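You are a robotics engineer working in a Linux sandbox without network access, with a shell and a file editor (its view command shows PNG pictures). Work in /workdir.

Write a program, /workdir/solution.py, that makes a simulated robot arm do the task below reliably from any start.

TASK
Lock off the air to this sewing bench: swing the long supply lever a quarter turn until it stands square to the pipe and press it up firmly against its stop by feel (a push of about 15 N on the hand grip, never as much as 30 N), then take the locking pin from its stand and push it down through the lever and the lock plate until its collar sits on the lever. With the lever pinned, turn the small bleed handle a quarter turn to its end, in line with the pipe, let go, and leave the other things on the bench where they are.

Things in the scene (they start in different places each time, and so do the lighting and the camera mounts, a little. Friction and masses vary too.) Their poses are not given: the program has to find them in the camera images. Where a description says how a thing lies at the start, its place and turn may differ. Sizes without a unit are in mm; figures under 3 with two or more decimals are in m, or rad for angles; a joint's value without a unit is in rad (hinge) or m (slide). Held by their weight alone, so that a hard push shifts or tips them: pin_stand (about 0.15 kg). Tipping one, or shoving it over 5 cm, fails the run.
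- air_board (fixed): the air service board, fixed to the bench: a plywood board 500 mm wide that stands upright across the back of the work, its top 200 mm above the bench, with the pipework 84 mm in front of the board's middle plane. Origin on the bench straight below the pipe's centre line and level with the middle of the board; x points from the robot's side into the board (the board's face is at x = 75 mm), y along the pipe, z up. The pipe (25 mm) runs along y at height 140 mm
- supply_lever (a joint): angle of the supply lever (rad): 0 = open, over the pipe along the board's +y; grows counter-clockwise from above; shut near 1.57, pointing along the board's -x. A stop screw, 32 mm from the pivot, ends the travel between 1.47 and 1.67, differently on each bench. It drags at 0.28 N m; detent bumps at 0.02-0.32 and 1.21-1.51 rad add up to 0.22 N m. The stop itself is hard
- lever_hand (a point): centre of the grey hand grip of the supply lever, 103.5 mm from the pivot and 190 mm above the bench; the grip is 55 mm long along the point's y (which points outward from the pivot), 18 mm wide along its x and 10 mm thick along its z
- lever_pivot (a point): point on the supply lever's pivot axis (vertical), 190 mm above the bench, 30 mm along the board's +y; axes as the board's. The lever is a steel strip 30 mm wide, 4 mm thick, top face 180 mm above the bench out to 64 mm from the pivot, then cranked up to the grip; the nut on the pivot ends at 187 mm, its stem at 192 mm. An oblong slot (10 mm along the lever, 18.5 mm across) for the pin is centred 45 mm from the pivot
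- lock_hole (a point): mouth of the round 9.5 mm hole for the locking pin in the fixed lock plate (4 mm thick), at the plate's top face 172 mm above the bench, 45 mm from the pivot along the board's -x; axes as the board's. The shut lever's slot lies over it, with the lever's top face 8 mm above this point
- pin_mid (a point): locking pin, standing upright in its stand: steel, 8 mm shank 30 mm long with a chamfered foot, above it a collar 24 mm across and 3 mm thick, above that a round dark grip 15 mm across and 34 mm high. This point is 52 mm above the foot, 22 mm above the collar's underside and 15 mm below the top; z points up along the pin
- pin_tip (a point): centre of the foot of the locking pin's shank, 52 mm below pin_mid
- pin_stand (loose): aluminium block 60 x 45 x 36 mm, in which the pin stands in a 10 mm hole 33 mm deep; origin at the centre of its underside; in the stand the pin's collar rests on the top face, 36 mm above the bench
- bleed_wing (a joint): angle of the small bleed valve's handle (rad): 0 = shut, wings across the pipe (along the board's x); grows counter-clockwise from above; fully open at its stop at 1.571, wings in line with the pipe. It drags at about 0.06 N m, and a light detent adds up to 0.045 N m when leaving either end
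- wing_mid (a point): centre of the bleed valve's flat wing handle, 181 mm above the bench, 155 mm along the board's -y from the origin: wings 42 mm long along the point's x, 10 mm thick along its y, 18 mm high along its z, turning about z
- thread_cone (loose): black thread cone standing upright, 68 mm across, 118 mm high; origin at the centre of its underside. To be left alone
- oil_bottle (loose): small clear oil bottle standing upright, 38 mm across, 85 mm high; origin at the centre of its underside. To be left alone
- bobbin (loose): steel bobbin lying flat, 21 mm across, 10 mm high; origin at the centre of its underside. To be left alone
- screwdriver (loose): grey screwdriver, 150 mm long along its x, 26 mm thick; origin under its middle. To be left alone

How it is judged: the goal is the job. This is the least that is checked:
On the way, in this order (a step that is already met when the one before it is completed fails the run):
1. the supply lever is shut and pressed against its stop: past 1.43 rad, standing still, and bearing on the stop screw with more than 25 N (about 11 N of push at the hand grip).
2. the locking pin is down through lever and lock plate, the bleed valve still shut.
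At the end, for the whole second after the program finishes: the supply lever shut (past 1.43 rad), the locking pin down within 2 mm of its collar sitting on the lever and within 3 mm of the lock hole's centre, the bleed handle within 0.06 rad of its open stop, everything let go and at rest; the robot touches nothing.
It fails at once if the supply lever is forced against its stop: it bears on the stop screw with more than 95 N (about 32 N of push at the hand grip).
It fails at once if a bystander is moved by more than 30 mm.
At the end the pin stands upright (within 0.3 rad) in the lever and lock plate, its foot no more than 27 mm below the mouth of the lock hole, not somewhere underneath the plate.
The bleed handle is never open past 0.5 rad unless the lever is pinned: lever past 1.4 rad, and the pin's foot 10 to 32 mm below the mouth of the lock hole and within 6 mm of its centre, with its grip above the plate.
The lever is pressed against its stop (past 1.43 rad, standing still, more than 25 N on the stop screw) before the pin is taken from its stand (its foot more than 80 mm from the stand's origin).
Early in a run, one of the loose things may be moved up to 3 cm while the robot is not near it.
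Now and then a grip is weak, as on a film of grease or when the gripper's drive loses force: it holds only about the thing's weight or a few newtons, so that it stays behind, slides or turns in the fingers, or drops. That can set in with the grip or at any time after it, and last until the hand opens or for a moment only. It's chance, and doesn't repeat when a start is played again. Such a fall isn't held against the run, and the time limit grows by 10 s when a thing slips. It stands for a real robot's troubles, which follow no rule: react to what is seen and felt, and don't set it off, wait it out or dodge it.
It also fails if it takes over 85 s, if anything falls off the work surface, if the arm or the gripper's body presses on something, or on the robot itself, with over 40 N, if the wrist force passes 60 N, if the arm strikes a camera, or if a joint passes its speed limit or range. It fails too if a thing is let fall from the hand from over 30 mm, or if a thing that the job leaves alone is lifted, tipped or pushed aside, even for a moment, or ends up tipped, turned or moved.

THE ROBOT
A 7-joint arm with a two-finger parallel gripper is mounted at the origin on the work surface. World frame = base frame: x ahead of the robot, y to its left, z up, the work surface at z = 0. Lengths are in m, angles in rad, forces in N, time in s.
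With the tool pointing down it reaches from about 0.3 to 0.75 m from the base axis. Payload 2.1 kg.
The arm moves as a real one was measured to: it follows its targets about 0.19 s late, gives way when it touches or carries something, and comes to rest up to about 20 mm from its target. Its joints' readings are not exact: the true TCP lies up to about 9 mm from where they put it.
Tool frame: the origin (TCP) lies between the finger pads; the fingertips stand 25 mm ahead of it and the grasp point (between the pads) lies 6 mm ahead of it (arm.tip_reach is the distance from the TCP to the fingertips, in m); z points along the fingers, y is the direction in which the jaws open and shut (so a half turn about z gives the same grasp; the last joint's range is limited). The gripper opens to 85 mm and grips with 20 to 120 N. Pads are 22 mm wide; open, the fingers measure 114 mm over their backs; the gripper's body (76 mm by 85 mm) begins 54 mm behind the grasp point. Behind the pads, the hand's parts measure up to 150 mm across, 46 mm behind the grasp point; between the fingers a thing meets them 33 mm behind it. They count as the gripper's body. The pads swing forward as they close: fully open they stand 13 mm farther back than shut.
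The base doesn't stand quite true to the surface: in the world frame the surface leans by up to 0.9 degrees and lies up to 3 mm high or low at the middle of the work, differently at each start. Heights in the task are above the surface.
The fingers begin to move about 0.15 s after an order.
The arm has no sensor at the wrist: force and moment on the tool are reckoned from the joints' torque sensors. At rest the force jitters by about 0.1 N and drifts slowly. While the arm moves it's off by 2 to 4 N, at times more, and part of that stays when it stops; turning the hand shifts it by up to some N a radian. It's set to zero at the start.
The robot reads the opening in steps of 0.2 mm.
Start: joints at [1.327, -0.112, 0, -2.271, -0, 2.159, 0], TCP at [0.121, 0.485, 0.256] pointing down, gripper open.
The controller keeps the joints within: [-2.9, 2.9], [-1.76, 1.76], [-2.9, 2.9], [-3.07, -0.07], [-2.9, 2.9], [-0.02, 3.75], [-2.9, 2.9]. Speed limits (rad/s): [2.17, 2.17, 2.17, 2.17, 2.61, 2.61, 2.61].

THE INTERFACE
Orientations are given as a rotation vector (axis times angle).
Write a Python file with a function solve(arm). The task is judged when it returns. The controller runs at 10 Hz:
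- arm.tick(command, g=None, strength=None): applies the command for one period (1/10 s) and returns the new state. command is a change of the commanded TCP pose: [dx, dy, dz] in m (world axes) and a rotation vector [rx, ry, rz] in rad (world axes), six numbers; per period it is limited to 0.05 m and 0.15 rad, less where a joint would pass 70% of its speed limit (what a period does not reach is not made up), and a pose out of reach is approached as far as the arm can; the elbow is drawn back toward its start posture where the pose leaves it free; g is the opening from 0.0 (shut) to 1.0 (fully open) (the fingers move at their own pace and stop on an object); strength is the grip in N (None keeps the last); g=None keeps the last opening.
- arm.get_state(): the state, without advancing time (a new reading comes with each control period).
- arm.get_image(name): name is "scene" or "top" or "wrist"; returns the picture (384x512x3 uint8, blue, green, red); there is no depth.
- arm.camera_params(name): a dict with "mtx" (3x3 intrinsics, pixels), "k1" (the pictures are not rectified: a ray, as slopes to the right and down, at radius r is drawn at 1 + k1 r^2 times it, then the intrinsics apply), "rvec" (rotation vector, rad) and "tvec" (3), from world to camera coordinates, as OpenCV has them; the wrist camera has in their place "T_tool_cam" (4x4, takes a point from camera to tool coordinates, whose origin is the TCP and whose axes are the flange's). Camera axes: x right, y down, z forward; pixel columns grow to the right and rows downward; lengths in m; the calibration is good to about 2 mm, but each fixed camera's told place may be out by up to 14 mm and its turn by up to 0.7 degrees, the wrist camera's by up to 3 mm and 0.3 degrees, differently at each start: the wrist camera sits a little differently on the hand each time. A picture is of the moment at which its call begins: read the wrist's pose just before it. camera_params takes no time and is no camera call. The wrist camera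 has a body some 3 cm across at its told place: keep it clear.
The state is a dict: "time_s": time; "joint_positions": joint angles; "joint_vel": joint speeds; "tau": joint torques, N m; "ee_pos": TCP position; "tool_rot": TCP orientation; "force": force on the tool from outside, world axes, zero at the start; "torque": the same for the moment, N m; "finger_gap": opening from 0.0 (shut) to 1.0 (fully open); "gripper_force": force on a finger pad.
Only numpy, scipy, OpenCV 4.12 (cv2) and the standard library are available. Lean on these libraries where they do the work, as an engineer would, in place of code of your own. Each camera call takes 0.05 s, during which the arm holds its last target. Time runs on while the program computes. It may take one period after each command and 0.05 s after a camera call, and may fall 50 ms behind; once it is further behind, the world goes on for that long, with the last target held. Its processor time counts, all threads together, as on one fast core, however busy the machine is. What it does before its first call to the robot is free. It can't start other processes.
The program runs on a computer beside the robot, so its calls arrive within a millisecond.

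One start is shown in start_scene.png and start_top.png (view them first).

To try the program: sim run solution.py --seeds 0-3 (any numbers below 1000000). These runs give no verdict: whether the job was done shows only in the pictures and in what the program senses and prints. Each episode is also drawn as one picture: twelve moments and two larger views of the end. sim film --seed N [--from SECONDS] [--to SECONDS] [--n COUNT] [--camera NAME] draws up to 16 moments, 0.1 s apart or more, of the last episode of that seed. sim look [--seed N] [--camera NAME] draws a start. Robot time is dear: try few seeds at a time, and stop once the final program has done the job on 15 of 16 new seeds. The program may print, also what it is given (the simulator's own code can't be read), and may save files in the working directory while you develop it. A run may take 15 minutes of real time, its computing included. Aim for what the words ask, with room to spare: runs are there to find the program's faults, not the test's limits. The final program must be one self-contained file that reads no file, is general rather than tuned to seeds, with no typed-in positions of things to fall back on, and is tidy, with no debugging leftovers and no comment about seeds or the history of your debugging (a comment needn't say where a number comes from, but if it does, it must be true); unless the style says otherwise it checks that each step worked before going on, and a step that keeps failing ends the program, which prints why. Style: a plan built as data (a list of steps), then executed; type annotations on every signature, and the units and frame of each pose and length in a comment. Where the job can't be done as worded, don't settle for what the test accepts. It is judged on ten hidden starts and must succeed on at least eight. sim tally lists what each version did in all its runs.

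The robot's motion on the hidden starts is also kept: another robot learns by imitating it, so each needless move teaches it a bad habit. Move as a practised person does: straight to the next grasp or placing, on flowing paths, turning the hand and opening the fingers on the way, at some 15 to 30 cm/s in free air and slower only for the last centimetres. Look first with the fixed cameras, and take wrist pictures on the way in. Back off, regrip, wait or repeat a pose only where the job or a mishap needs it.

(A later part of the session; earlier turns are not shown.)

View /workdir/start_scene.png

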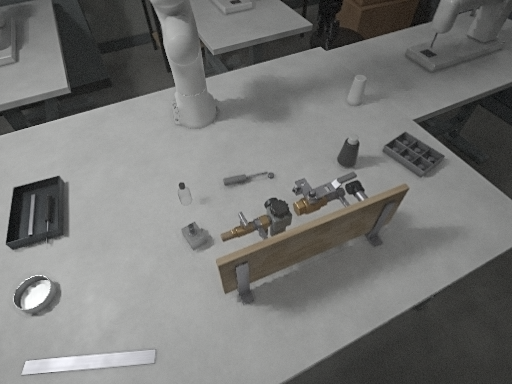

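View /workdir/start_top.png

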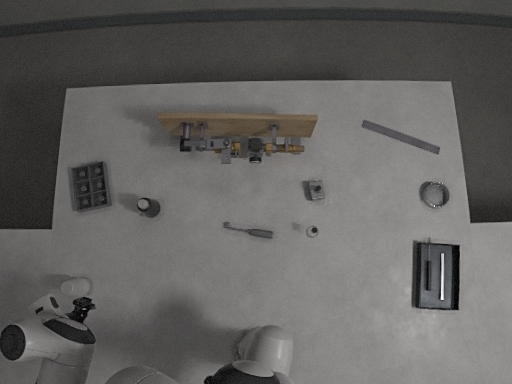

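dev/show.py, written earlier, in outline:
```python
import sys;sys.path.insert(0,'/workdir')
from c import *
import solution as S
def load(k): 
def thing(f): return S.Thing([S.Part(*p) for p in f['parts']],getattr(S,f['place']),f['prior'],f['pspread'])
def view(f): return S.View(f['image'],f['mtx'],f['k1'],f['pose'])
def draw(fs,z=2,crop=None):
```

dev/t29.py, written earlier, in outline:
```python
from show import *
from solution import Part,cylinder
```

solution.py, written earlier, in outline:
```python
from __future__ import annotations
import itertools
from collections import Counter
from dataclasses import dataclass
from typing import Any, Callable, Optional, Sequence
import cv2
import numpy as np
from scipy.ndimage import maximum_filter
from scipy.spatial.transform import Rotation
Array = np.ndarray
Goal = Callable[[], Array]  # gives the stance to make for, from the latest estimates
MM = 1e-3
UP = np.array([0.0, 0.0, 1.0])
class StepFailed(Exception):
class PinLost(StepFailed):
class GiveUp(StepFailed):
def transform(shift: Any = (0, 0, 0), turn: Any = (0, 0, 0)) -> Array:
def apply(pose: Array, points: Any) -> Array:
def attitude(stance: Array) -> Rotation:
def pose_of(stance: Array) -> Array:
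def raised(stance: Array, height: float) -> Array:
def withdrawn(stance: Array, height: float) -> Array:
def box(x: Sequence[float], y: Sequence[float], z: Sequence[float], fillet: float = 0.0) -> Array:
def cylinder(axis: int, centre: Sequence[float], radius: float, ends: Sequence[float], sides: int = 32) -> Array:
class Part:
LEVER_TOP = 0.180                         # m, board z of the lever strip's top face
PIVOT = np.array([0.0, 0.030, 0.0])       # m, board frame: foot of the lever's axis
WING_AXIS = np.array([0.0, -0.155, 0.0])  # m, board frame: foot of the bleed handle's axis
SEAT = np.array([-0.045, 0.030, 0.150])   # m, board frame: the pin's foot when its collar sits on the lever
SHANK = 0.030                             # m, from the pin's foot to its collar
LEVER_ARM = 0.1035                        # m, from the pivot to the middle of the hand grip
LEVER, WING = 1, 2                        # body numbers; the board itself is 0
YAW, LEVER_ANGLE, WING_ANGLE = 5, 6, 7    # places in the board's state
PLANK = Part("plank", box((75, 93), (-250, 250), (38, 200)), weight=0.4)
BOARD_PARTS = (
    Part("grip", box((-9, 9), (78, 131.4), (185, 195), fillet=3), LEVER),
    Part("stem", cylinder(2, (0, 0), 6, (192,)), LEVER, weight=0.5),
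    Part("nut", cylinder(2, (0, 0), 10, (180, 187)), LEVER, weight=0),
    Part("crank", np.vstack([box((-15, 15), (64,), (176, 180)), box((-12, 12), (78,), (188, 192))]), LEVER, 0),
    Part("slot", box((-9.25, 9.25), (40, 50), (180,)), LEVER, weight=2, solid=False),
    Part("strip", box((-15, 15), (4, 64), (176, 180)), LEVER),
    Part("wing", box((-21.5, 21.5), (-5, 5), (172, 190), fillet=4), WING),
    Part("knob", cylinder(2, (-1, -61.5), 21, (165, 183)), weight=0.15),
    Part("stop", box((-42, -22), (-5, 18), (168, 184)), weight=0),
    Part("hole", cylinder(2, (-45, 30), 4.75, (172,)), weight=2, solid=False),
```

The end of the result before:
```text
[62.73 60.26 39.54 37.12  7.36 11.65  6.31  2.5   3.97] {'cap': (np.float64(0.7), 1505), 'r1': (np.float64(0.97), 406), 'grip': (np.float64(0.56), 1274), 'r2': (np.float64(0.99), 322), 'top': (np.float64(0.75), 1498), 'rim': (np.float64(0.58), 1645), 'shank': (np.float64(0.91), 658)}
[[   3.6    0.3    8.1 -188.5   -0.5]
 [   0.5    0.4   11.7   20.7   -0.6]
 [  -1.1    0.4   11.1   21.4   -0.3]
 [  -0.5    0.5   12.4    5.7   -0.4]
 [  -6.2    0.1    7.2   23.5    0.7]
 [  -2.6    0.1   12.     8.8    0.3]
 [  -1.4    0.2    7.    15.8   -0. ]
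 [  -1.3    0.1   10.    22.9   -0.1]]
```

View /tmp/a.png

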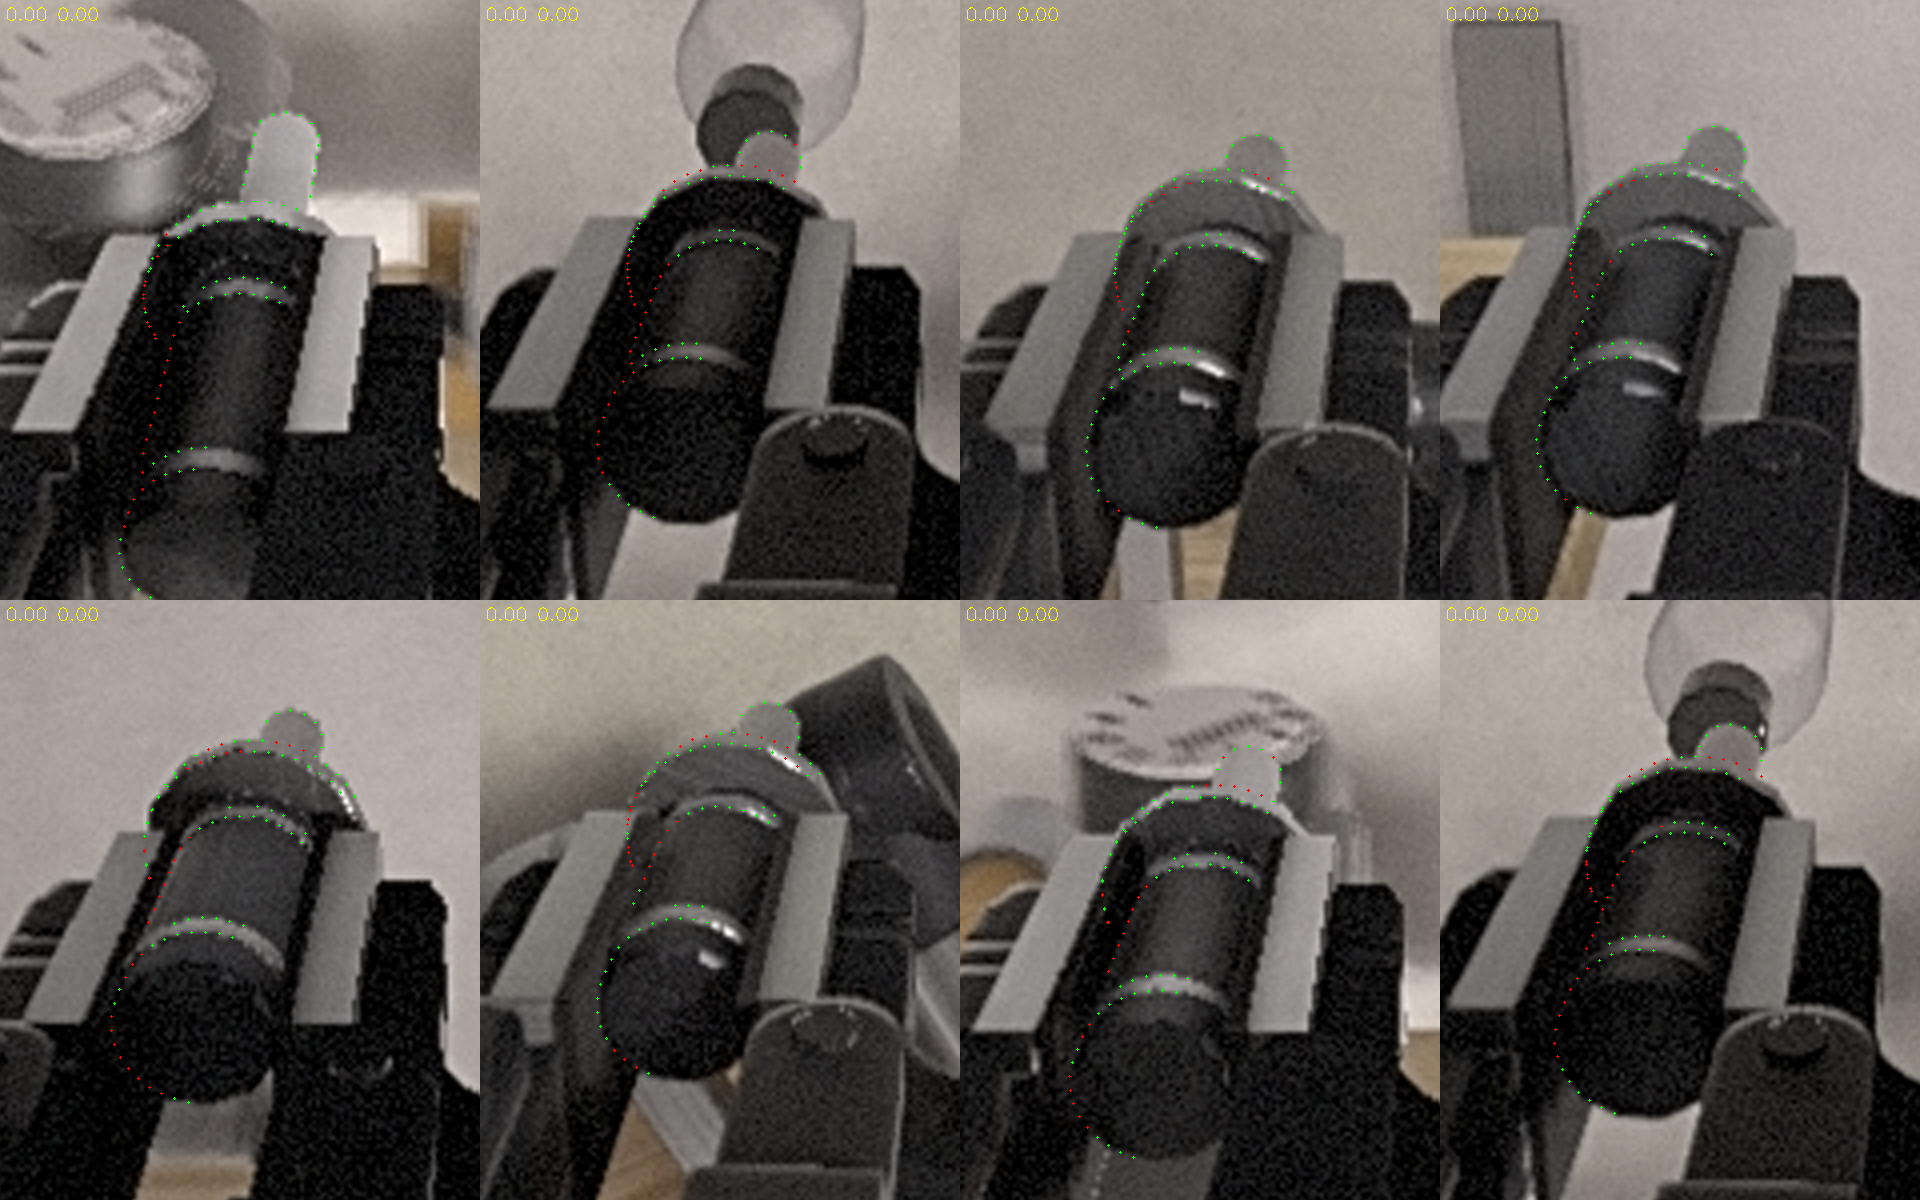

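```bash
cd /workdir/dev; cat > t30.py <<'E'
from show import *
X=np.load('pinx.npy')
for k,x in list(zip(('9132','3107','1126','1202','3208','3454','4201','3525'),X))[1:]:
    d=load(k);T=[r for r in d['t'] if r['fn']==['insert_pin'] and r['s']['finger_gap']<.17];r=T[-1];t=r['s']['time_s']
    B=[f for f in d['fits'] if f['place']=='place_board' and f['t']<t][-1]['state'];F=[f for f in d['fits'] if f['place']=='place_held_pin']
    tool=S.transform(r['s']['ee_pos'],r['s']['tool_rot']);seat=S.apply(np.linalg.inv(tool)@S.place_board(B)[0],S.SEAT)
    foot=lambda s:((S.place_held_pin(s)[0][:3,3]-seat)*1e3).round(1)
    print(k,'prior',foot(F[0]['prior']),'used',foot(F[-1]['state']),'new',foot(x),'F',(r['s']['force']-T[-20]['s']['force']).round(1))
E
python3 t30.py
```

```text
3107 prior [-1.9 -0.6 -1.5] used [-0.6 -0.1 -1.8] new [-0.7 -0.2 -1.8] F [-4.6  1.4  8. ]
1126 prior [ 0.4 -1.1  1.7] used [ 0.7 -0.5  1.1] new [ 0.7 -0.6  0.4] F [-1.2 -0.2 10.2]
1202 prior [ 0.6 -1.3 -0.5] used [ 0.8 -0.9 -1.1] new [ 1.  -0.7 -0.4] F [-1.   0.5  9.9]
3208 prior [ 3.8 -0.6  5.6] used [ 0.9 -0.   2.2] new [ 0.  -0.5 -1. ] F [-2.3  0.5  7.6]
3454 prior [-0.6 -1.  -1.2] used [ 0.1 -0.9 -0.9] new [ 0.1 -0.9 -1.4] F [-2.5  1.2  8.9]
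4201 prior [ 1.5 -1.8  2.2] used [-0.2 -1.3 -1.4] new [-0.6 -1.7 -2.7] F [-3.4  1.9  8.7]
3525 prior [-0.8 -0.3 -0.8] used [-0.2  0.  -1.5] new [-0.5 -0.3 -2.6] F [-3.5 -1.5  9.5]
```

```bash
cd /workdir/dev; cat > t31.py <<'E'
from show import *
from solution import Part,cylinder,box
from t29 import parts,cov
import multiprocessing as mp
a=np.array([62.7,60.3,39.5,37.1,7.43,11.77,6.4,2.5,4.0]);PP=parts(a);X=np.load('pinx.npy');KS=('9132','3107','1126','1202','3208','3454','4201','3525')
def data(i):
    d=load(KS[i]);G={};H={}
    for f in d['fits']:
        if f['place']=='place_held_pin':H.setdefault(f['t'],f)
    th=S.Thing(PP,S.place_held_pin,X[i],np.array([.003,.0004,.005,.05,.004]))
    for f in list(H.values())[2:9]:th.accept(th.fit(view(f),cov,(3,2)),0)
    T=[r for r in d['t'] if r['s']['gripper_force']>40 and r['fn']==['take_pin']];r=T[0] if KS[i] not in('3454','3525') else T[-1]
    true=(S.transform(r['s']['ee_pos'],r['s']['tool_rot'])@th.poses()[0])[:3,3];tg=T[0]['s']['time_s'];St={round(r['s']['time_s'],2):r['s'] for r in d['t']}
    for f in d['fits']:
        if f['place']=='place_stand' and f['t']<tg:G.setdefault(f['t'],[]).append(f)
    return true,[(max(g,key=lambda f:f['share']),St[round(t,2)]) for t,g in G.items()],th.state
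D=[data(i) for i in range(8)]
def lagged(f,s,tau):
    v=view(f);tw=S.jacobian(s['joint_positions'],s['ee_pos'])@s['joint_vel'];p=s['ee_pos'];v.pose=S.transform(p-tau*tw[:3],-tau*tw[3:])@S.transform(-p)@v.pose;return v,tw
def run(c):
    tau,dr,sp=c;E=[];SH=[]
    for true,F,_ in D:
        th=S.Thing(PP[:-1],lambda s:[S.transform(s[:3])],F[0][0]['prior'][:3].copy(),np.array([.03,.03,.005]));sh=[]
        for f,s in F:
            v,tw=lagged(f,s,tau);st=th.state if th.sightings else np.r_[f['state'][:2],th.state[2]]
            m=th.fit(v,f['covers'],start=th.search(v,f['covers'],(.005,.005,0),.0007,st));sh.append(m.share())
            if m.share()>.5:th.accept(m,dr+sp*np.linalg.norm(tw[:3]))
        E.append((th.state-true)*1e3);SH.append(np.round(sh[:9],2))
    return c,np.array(E),SH
if __name__=='__main__':
  print(np.array([d[2] for d in D])*1e3)
  for c,E,SH in mp.get_context('fork').Pool(4).map(run,[(t,dr,sp) for t in(0,.015,.03) for dr,sp in((.001,0),(.0005,.015),(.002,.015))]):print(c,E.mean(0).round(1),E.std(0).round(1),E[:,2].round(1),'%.3f'%np.concatenate(SH).mean())
  for s in SH:print(s)
E
OMP_NUM_THREADS=1 python3 t31.py
```

```text
[[   3.8797    0.3788    8.5553 -189.3252   -1.1831]
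 [   0.7389    0.4508   12.0125   21.2802   -2.8674]
 [  -0.6822    0.5354   11.748    19.1223   -1.2571]
 [  -0.2492    0.5661   12.8671    4.5079   -0.2347]
 [  -5.8426    0.2081    7.7669   20.3676    3.2653]
 [  -2.3762    0.1363   12.4669    6.5152    1.6019]
 [  -1.0855    0.2547    7.4607   14.4242   -0.623 ]
 [  -0.905     0.116    10.5413   21.5249   -1.4265]]
(0, 0.001, 0) [ 0.6  1.  -3.3] [1.6 1.2 2.5] [-5.3 -0.5 -3.4 -1.2 -5.7 -1.  -7.8 -1.8] 0.704
(0, 0.0005, 0.015) [ 0.5  1.  -3.2] [1.6 1.3 2.7] [-4.8 -2.1 -1.8  0.5 -7.  -0.4 -7.4 -2.2] 0.717
(0, 0.002, 0.015) [ 0.5  1.  -3.2] [1.7 1.3 2.9] [-5.  -2.4 -1.5  0.7 -6.5 -0.3 -8.3 -2.4] 0.721
(0.015, 0.001, 0) [ 0.7  0.9 -3.6] [1.6 1.3 2.4] [-4.8 -0.8 -4.7 -1.9 -6.1 -1.1 -7.8 -1.7] 0.687
(0.015, 0.0005, 0.015) [ 0.2  1.1 -2.8] [1.5 1.3 2.6] [-4.4 -1.6 -1.4  0.5 -6.1 -0.4 -7.1 -1.9] 0.721
(0.015, 0.002, 0.015) [ 0.3  1.1 -2.9] [1.6 1.3 2.7] [-4.8 -2.1 -1.1  0.7 -5.6 -0.4 -7.8 -2.3] 0.720
(0.03, 0.001, 0) [ 0.9 -0.3 -3.3] [1.8 3.9 2.3] [-4.5 -0.9 -1.7 -2.3 -5.8 -1.2 -7.6 -2.1] 0.639
(0.03, 0.0005, 0.015) [-0.   1.2 -2.3] [1.6 1.3 2.4] [-3.7 -1.3 -0.7  0.8 -5.2 -0.3 -6.6 -1.8] 0.716
(0.03, 0.002, 0.015) [ 0.2  1.1 -2.8] [1.6 1.3 2.7] [-4.5 -2.  -0.6  0.7 -5.6 -0.4 -7.7 -2.3] 0.711
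[0.63 0.63 0.77 0.76 0.75 0.63 0.59 0.72 0.83]
[0.82 0.68 0.78 0.76 0.76 0.67 0.67 0.74]
[0.7  0.82 0.88 0.72 0.7  0.66 0.76 0.73]
[0.56 0.56 0.64 0.71 0.77 0.78 0.76 0.81]
[0.82 0.73 0.72 0.69 0.42 0.57 0.56 0.55]
[0.83 0.86 0.81 0.76 0.75 0.72 0.74 0.78]
[0.68 0.68 0.59 0.76 0.73 0.62 0.6  0.58 0.64]
[0.76 0.84 0.8  0.78 0.7  0.74 0.63 0.68 0.74]
```

```bash
cd /workdir/dev; cat > t32.py <<'E'
from t31 import *
ims=[]
for i in(4,6,1):
    true,F,held=D[i];f,s=F[-1];v=view(f);print(KS[i],f['t'],s['ee_pos'],true,f['state'][:3],f['prior'][:3])
    pl=lambda s:[S.transform(s[:3])];S.place_x=pl
    th=S.Thing(PP[:-1],pl,true.copy(),np.full(3,.01));m=th.fit(v,f['covers'],start=th.search(v,f['covers'],(.003,.003,0),.0005));print(m.state,m.share())
    P=[(p.name,p.cloud,p.body,p.weight,p.solid,p.tone) for p in PP[:-1]]
    for st in(f['state'][:3],m.state):ims.append(draw([{**f,'parts':P,'place':'place_x','state':st}],4,(120,190,270,360)))
    ims.append(draw([[g for g in load(KS[i])['fits'] if g['place']=='place_held_pin'][0]],4,(120,190,270,360)))
mont(ims,3)
E
python3 t32.py;  python3 show.py 3208 t 10.8 12.6
```

View /tmp/a.png

```text
3208 11.4 [0.5169 0.3323 0.0704] [0.5142 0.3324 0.0137] [0.5178 0.3317 0.0076] [0.5177 0.3318 0.0077]
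[0.5144 0.3334 0.0113] 0.5165562913907285
4201 15.7 [ 0.4702 -0.1728  0.0698] [ 0.4718 -0.1738  0.0142] [ 0.4737 -0.1734  0.0098] [ 0.4732 -0.1733  0.0097]
[ 0.4741 -0.1733  0.0088] 0.564625850340136
3107 11.5 [ 0.3782 -0.2929  0.0661] [ 0.3811 -0.2934  0.0042] [ 0.3799 -0.2936  0.0041] [ 0.3797 -0.2937  0.0042]
[ 0.381  -0.2939  0.0018] 0.7605633802816901
10.80 take_p [514.1 330.6  89.7] [-0.174  0.001 -0.   ] [  3.4   1.4 -13.7   4.2] [-2.3 -1.6  0.7] -0.12 g44.9 0 p0.0
10.90 take_p [514.3 331.2  82.5] [-0.174  0.001  0.   ] [  3.    0.8 -10.2   4.1] [-1.3 -1.9  0.6] -0.06 g44.9 0 p0.0
11.05 take_p [514.8 330.7  73.7] [-0.175  0.001 -0.   ] [ 2.4  1.4 -4.   4.9] [-2.1 -0.8 -0.2] -0.14 g44.9 0 p0.0
11.15 take_p [515.  330.5  70.5] [-0.175  0.001 -0.001] [ 2.2  1.6 -0.8  5.2] [-2.3 -0.4 -0.2] -0.16 g44.9 0 p0.0
11.30 take_p [515.9 331.4  69.5] [-0.175  0.    -0.002] [1.5 0.5 0.2 4.5] [-2.2 -1.2  0.9] -0.14 g44.9 0 p0.0
11.40 take_p [516.9 332.3  70.4] [-0.174 -0.001 -0.   ] [ 0.6 -0.4 -0.7  4.2] [-3.1 -1.4  0.4] -0.20 g44.9 0 p0.0
11.55 take_p [518.1 332.2  71.1] [-0.175 -0.003  0.001] [-0.4 -0.4 -1.4  5.2] [-2.9 -1.9 -0.1] -0.18 g44.9 0 p0.0
11.65 take_p [518.4 331.7  71.1] [-0.176 -0.003  0.   ] [-0.7  0.1 -1.4  5.9] [-2.6 -1.6 -0.4] -0.18 g39.1 0 p0.0
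11.75 take_p [518.6 331.4  71. ] [-0.176 -0.004 -0.001] [-0.9  0.4 -1.3  5.9] [-2.  -1.8 -0.1] -0.12 g24.3 0 p0.0
11.85 take_p [518.7 331.7  71.5] [-0.175 -0.006 -0.001] [-1.   0.1 -1.7  5. ] [-1.7 -1.4  0.4] -0.08 g13.5 49 p0.0
11.95 take_p [518.6 331.7  71.4] [-0.174 -0.007 -0.002] [-0.9  0.1 -1.7  4.3] [-2.1 -1.4  2.1] -0.13 g13.5 49 p0.0
12.05 carry_ [518.6 331.8  71.4] [-0.174 -0.007 -0.003] [-0.9  0.1 -0.1  3.8] [-1.7 -1.6  3.1] -0.08 g13.5 49 p0.0
12.15 carry_ [518.6 331.8  71.5] [-0.175 -0.007 -0.003] [-0.9  0.   3.   5.1] [-1.9 -1.2 -0.1] -0.10 g13.5 49 p0.0
12.25 carry_ [518.7 331.9  71.8] [-0.179 -0.006 -0.001] [-1.  -0.   7.9  8.4] [-2.  -1.3 -0.9] -0.12 g13.5 49 p0.0
12.35 carry_ [518.8 331.4  73.6] [-0.174 -0.006 -0.002] [-1.1  0.4 13.6  4. ] [-1.6 -1.5 -0.9] -0.09 g13.5 49 p0.0
12.45 carry_ [518.7 330.9  78.1] [-0.171 -0.005 -0.003] [-1.   1.  21.6  1.2] [-2.5 -0.8 -1.1] -0.16 g13.5 49 p0.0
12.60 carry_ [518.3 330.6  91. ] [-0.18  -0.002 -0.002] [-0.6  1.2 38.5  9.4] [-2.7 -1.9 -2. ] -0.15 g13.5 49 p0.0
```

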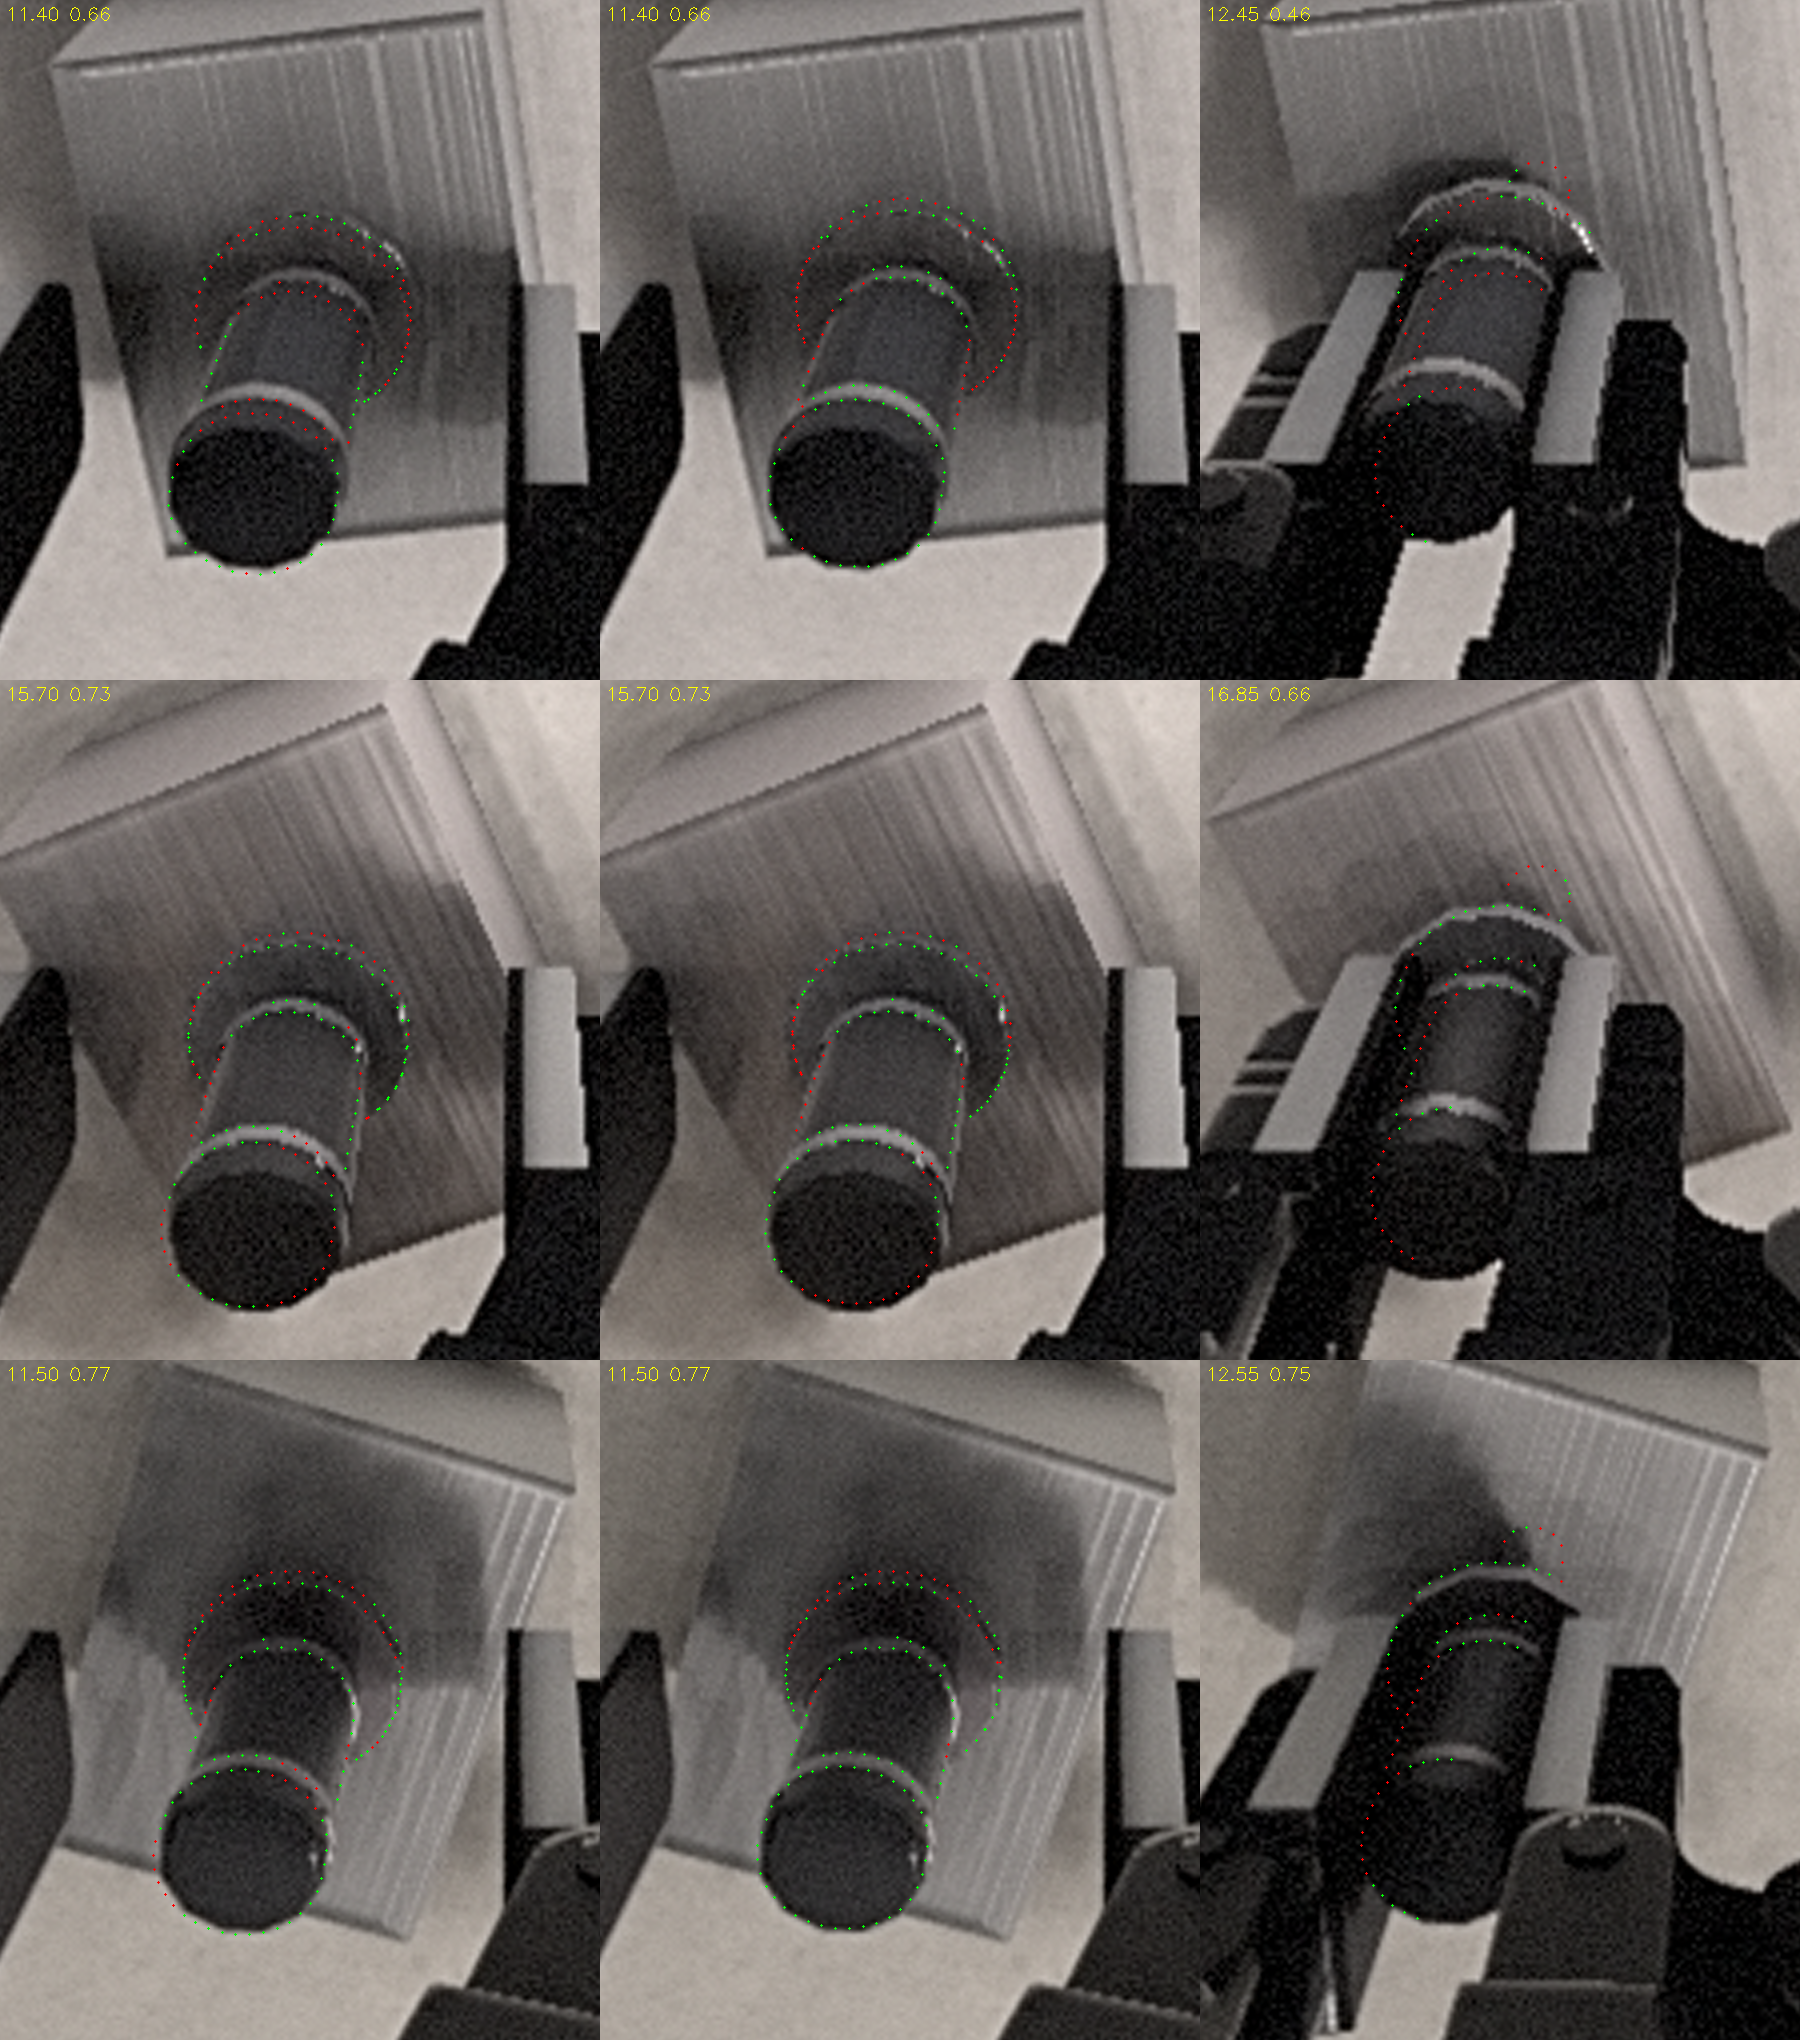

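```bash
cd /workdir/dev; cat > t33.py <<'E'
from t31 import *
def pl(s):
    p=S.transform(s[:3]+[0,0,.05],(s[3],s[4],0))@S.transform([0,0,-.05]);return [p]+([p@S.transform((s[6],s[7],0),(0,0,s[5]))] if len(s)>5 else [])
def run(c):
    face,tau,dr,sp,wf=c;E=[];SH=[];TL=[]
    for true,F,_ in D:
        P=PP[:-1]+((Part('face',box((-face[0],face[0]),(-face[1],face[1]),(30,)),1,wf),) if face else ())
        yaw=F[-1][0]['state'][3];n=8 if face else 5
        th=S.Thing(P,pl,np.r_[F[0][0]['prior'][:3],0,0,yaw,0,0][:n],np.array([.03,.03,.005,.02,.02,.05,.0007,.0007])[:n]);sh=[]
        for f,s in F:
            v,tw=lagged(f,s,tau);st=th.state if th.sightings else np.r_[f['state'][:2],th.state[2:]]
            m=th.fit(v,f['covers'],start=th.search(v,f['covers'],(.005,.005,0),.0007,st));sh.append(m.share('cap','r1','r2','grip','top','rim'))
            if sh[-1]>.5:th.accept(m,np.r_[np.ones(3)*(dr+sp*np.linalg.norm(tw[:3])),.002,.002,.01,0,0][:n])
        E.append((th.state[:3]-true)*1e3);SH.append(np.round(sh[:9],2));TL.append(th.state[3:5])
    return c,np.array(E),SH,TL
if __name__=='__main__':
  for c,E,SH,TL in mp.get_context('fork').Pool(4).map(run,[(f,t,dr,sp,wf) for f,wf in((0,0),((30,22.5),.5),((29.5,22),.5)) for t in(0,.02) for dr,sp in((.0003,.01),(.001,.015))]):print(c,E.mean(0).round(1),E.std(0).round(1),E[:,2].round(1),'%.3f'%np.concatenate(SH).mean())
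  for s,t in zip(SH,TL):print(s,t)
E
OMP_NUM_THREADS=1 python3 t33.py
```

```text
(0, 0, 0.0003, 0.01, 0) [ 0.2  1.1 -2.7] [1.2 1.3 1.9] [-4.3 -0.9 -2.5 -1.2 -6.3 -0.8 -3.9 -1.4] 0.736
(0, 0, 0.001, 0.015, 0) [-0.1  1.2 -2.2] [1.  1.3 1.9] [-4.1 -1.7 -1.6  0.  -6.  -0.1 -2.6 -1.7] 0.737
(0, 0.02, 0.0003, 0.01, 0) [-0.1  1.2 -2.3] [1.2 1.3 1.9] [-3.8 -0.8 -2.2 -0.5 -6.2 -0.5 -3.4 -1. ] 0.730
(0, 0.02, 0.001, 0.015, 0) [-0.3  1.3 -1.9] [1.1 1.3 2. ] [-3.7 -1.4 -1.2  1.2 -5.7 -0.2 -2.3 -1.6] 0.734
((30, 22.5), 0, 0.0003, 0.01, 0.5) [-0.8  1.5 -1.2] [1.1 1.4 1.1] [-1.6 -2.6 -1.6  0.8 -2.7 -0.2 -1.2 -0.5] 0.729
((30, 22.5), 0, 0.001, 0.015, 0.5) [-0.7  1.5 -1.2] [1.  1.5 1.1] [-1.5 -2.7 -1.2  0.9 -1.9  0.1 -1.1 -2.4] 0.738
((30, 22.5), 0.02, 0.0003, 0.01, 0.5) [-0.6  1.5 -1.4] [0.6 1.3 0.8] [-3.  -1.  -0.6 -1.7 -1.9 -0.1 -1.  -1.6] 0.724
((30, 22.5), 0.02, 0.001, 0.015, 0.5) [-1.   1.5 -0.9] [1.  1.4 1. ] [-1.1 -1.9 -0.5  1.2 -1.6 -0.1 -1.  -2.2] 0.731
((29.5, 22), 0, 0.0003, 0.01, 0.5) [-1.4  1.6 -0.4] [1.5 1.4 1.2] [ 0.4  0.9 -0.  -0.4 -3.3  0.4 -0.1 -1. ] 0.696
((29.5, 22), 0, 0.001, 0.015, 0.5) [-1.3  1.6 -0.4] [1.1 1.4 1.6] [-1.5 -0.  -0.1  3.  -2.7  0.6 -1.5 -1.2] 0.707
((29.5, 22), 0.02, 0.0003, 0.01, 0.5) [-1.1  1.6 -0.6] [0.7 1.3 1.3] [-2.5 -0.4  1.   0.5 -2.5  0.8 -1.2 -0.8] 0.714
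((29.5, 22), 0.02, 0.001, 0.015, 0.5) [-1.1  1.6 -0.7] [0.8 1.4 1.3] [-2.  -0.8  0.7  1.  -2.7  0.8 -1.1 -1.1] 0.720
[0.68 0.58 0.66 0.78 0.75 0.65 0.54 0.68 0.76] [-0.0183 -0.0059]
[0.71 0.59 0.72 0.77 0.7  0.71 0.72 0.77] [-0.0174 -0.0134]
[0.68 0.81 0.8  0.76 0.75 0.77 0.79 0.79] [-0.0036 -0.0158]
[0.65 0.67 0.65 0.82 0.78 0.82 0.77 0.79] [-0.0014 -0.0112]
[0.88 0.76 0.64 0.78 0.7  0.63 0.63 0.58] [-0.006  -0.0063]
[0.77 0.8  0.78 0.77 0.74 0.72 0.7  0.76] [-0.0076 -0.008 ]
[0.7  0.64 0.58 0.75 0.72 0.67 0.73 0.59 0.72] [-0.0413 -0.0139]
[0.74 0.73 0.75 0.74 0.73 0.79 0.69 0.74 0.75] [-0.0175 -0.013 ]
```

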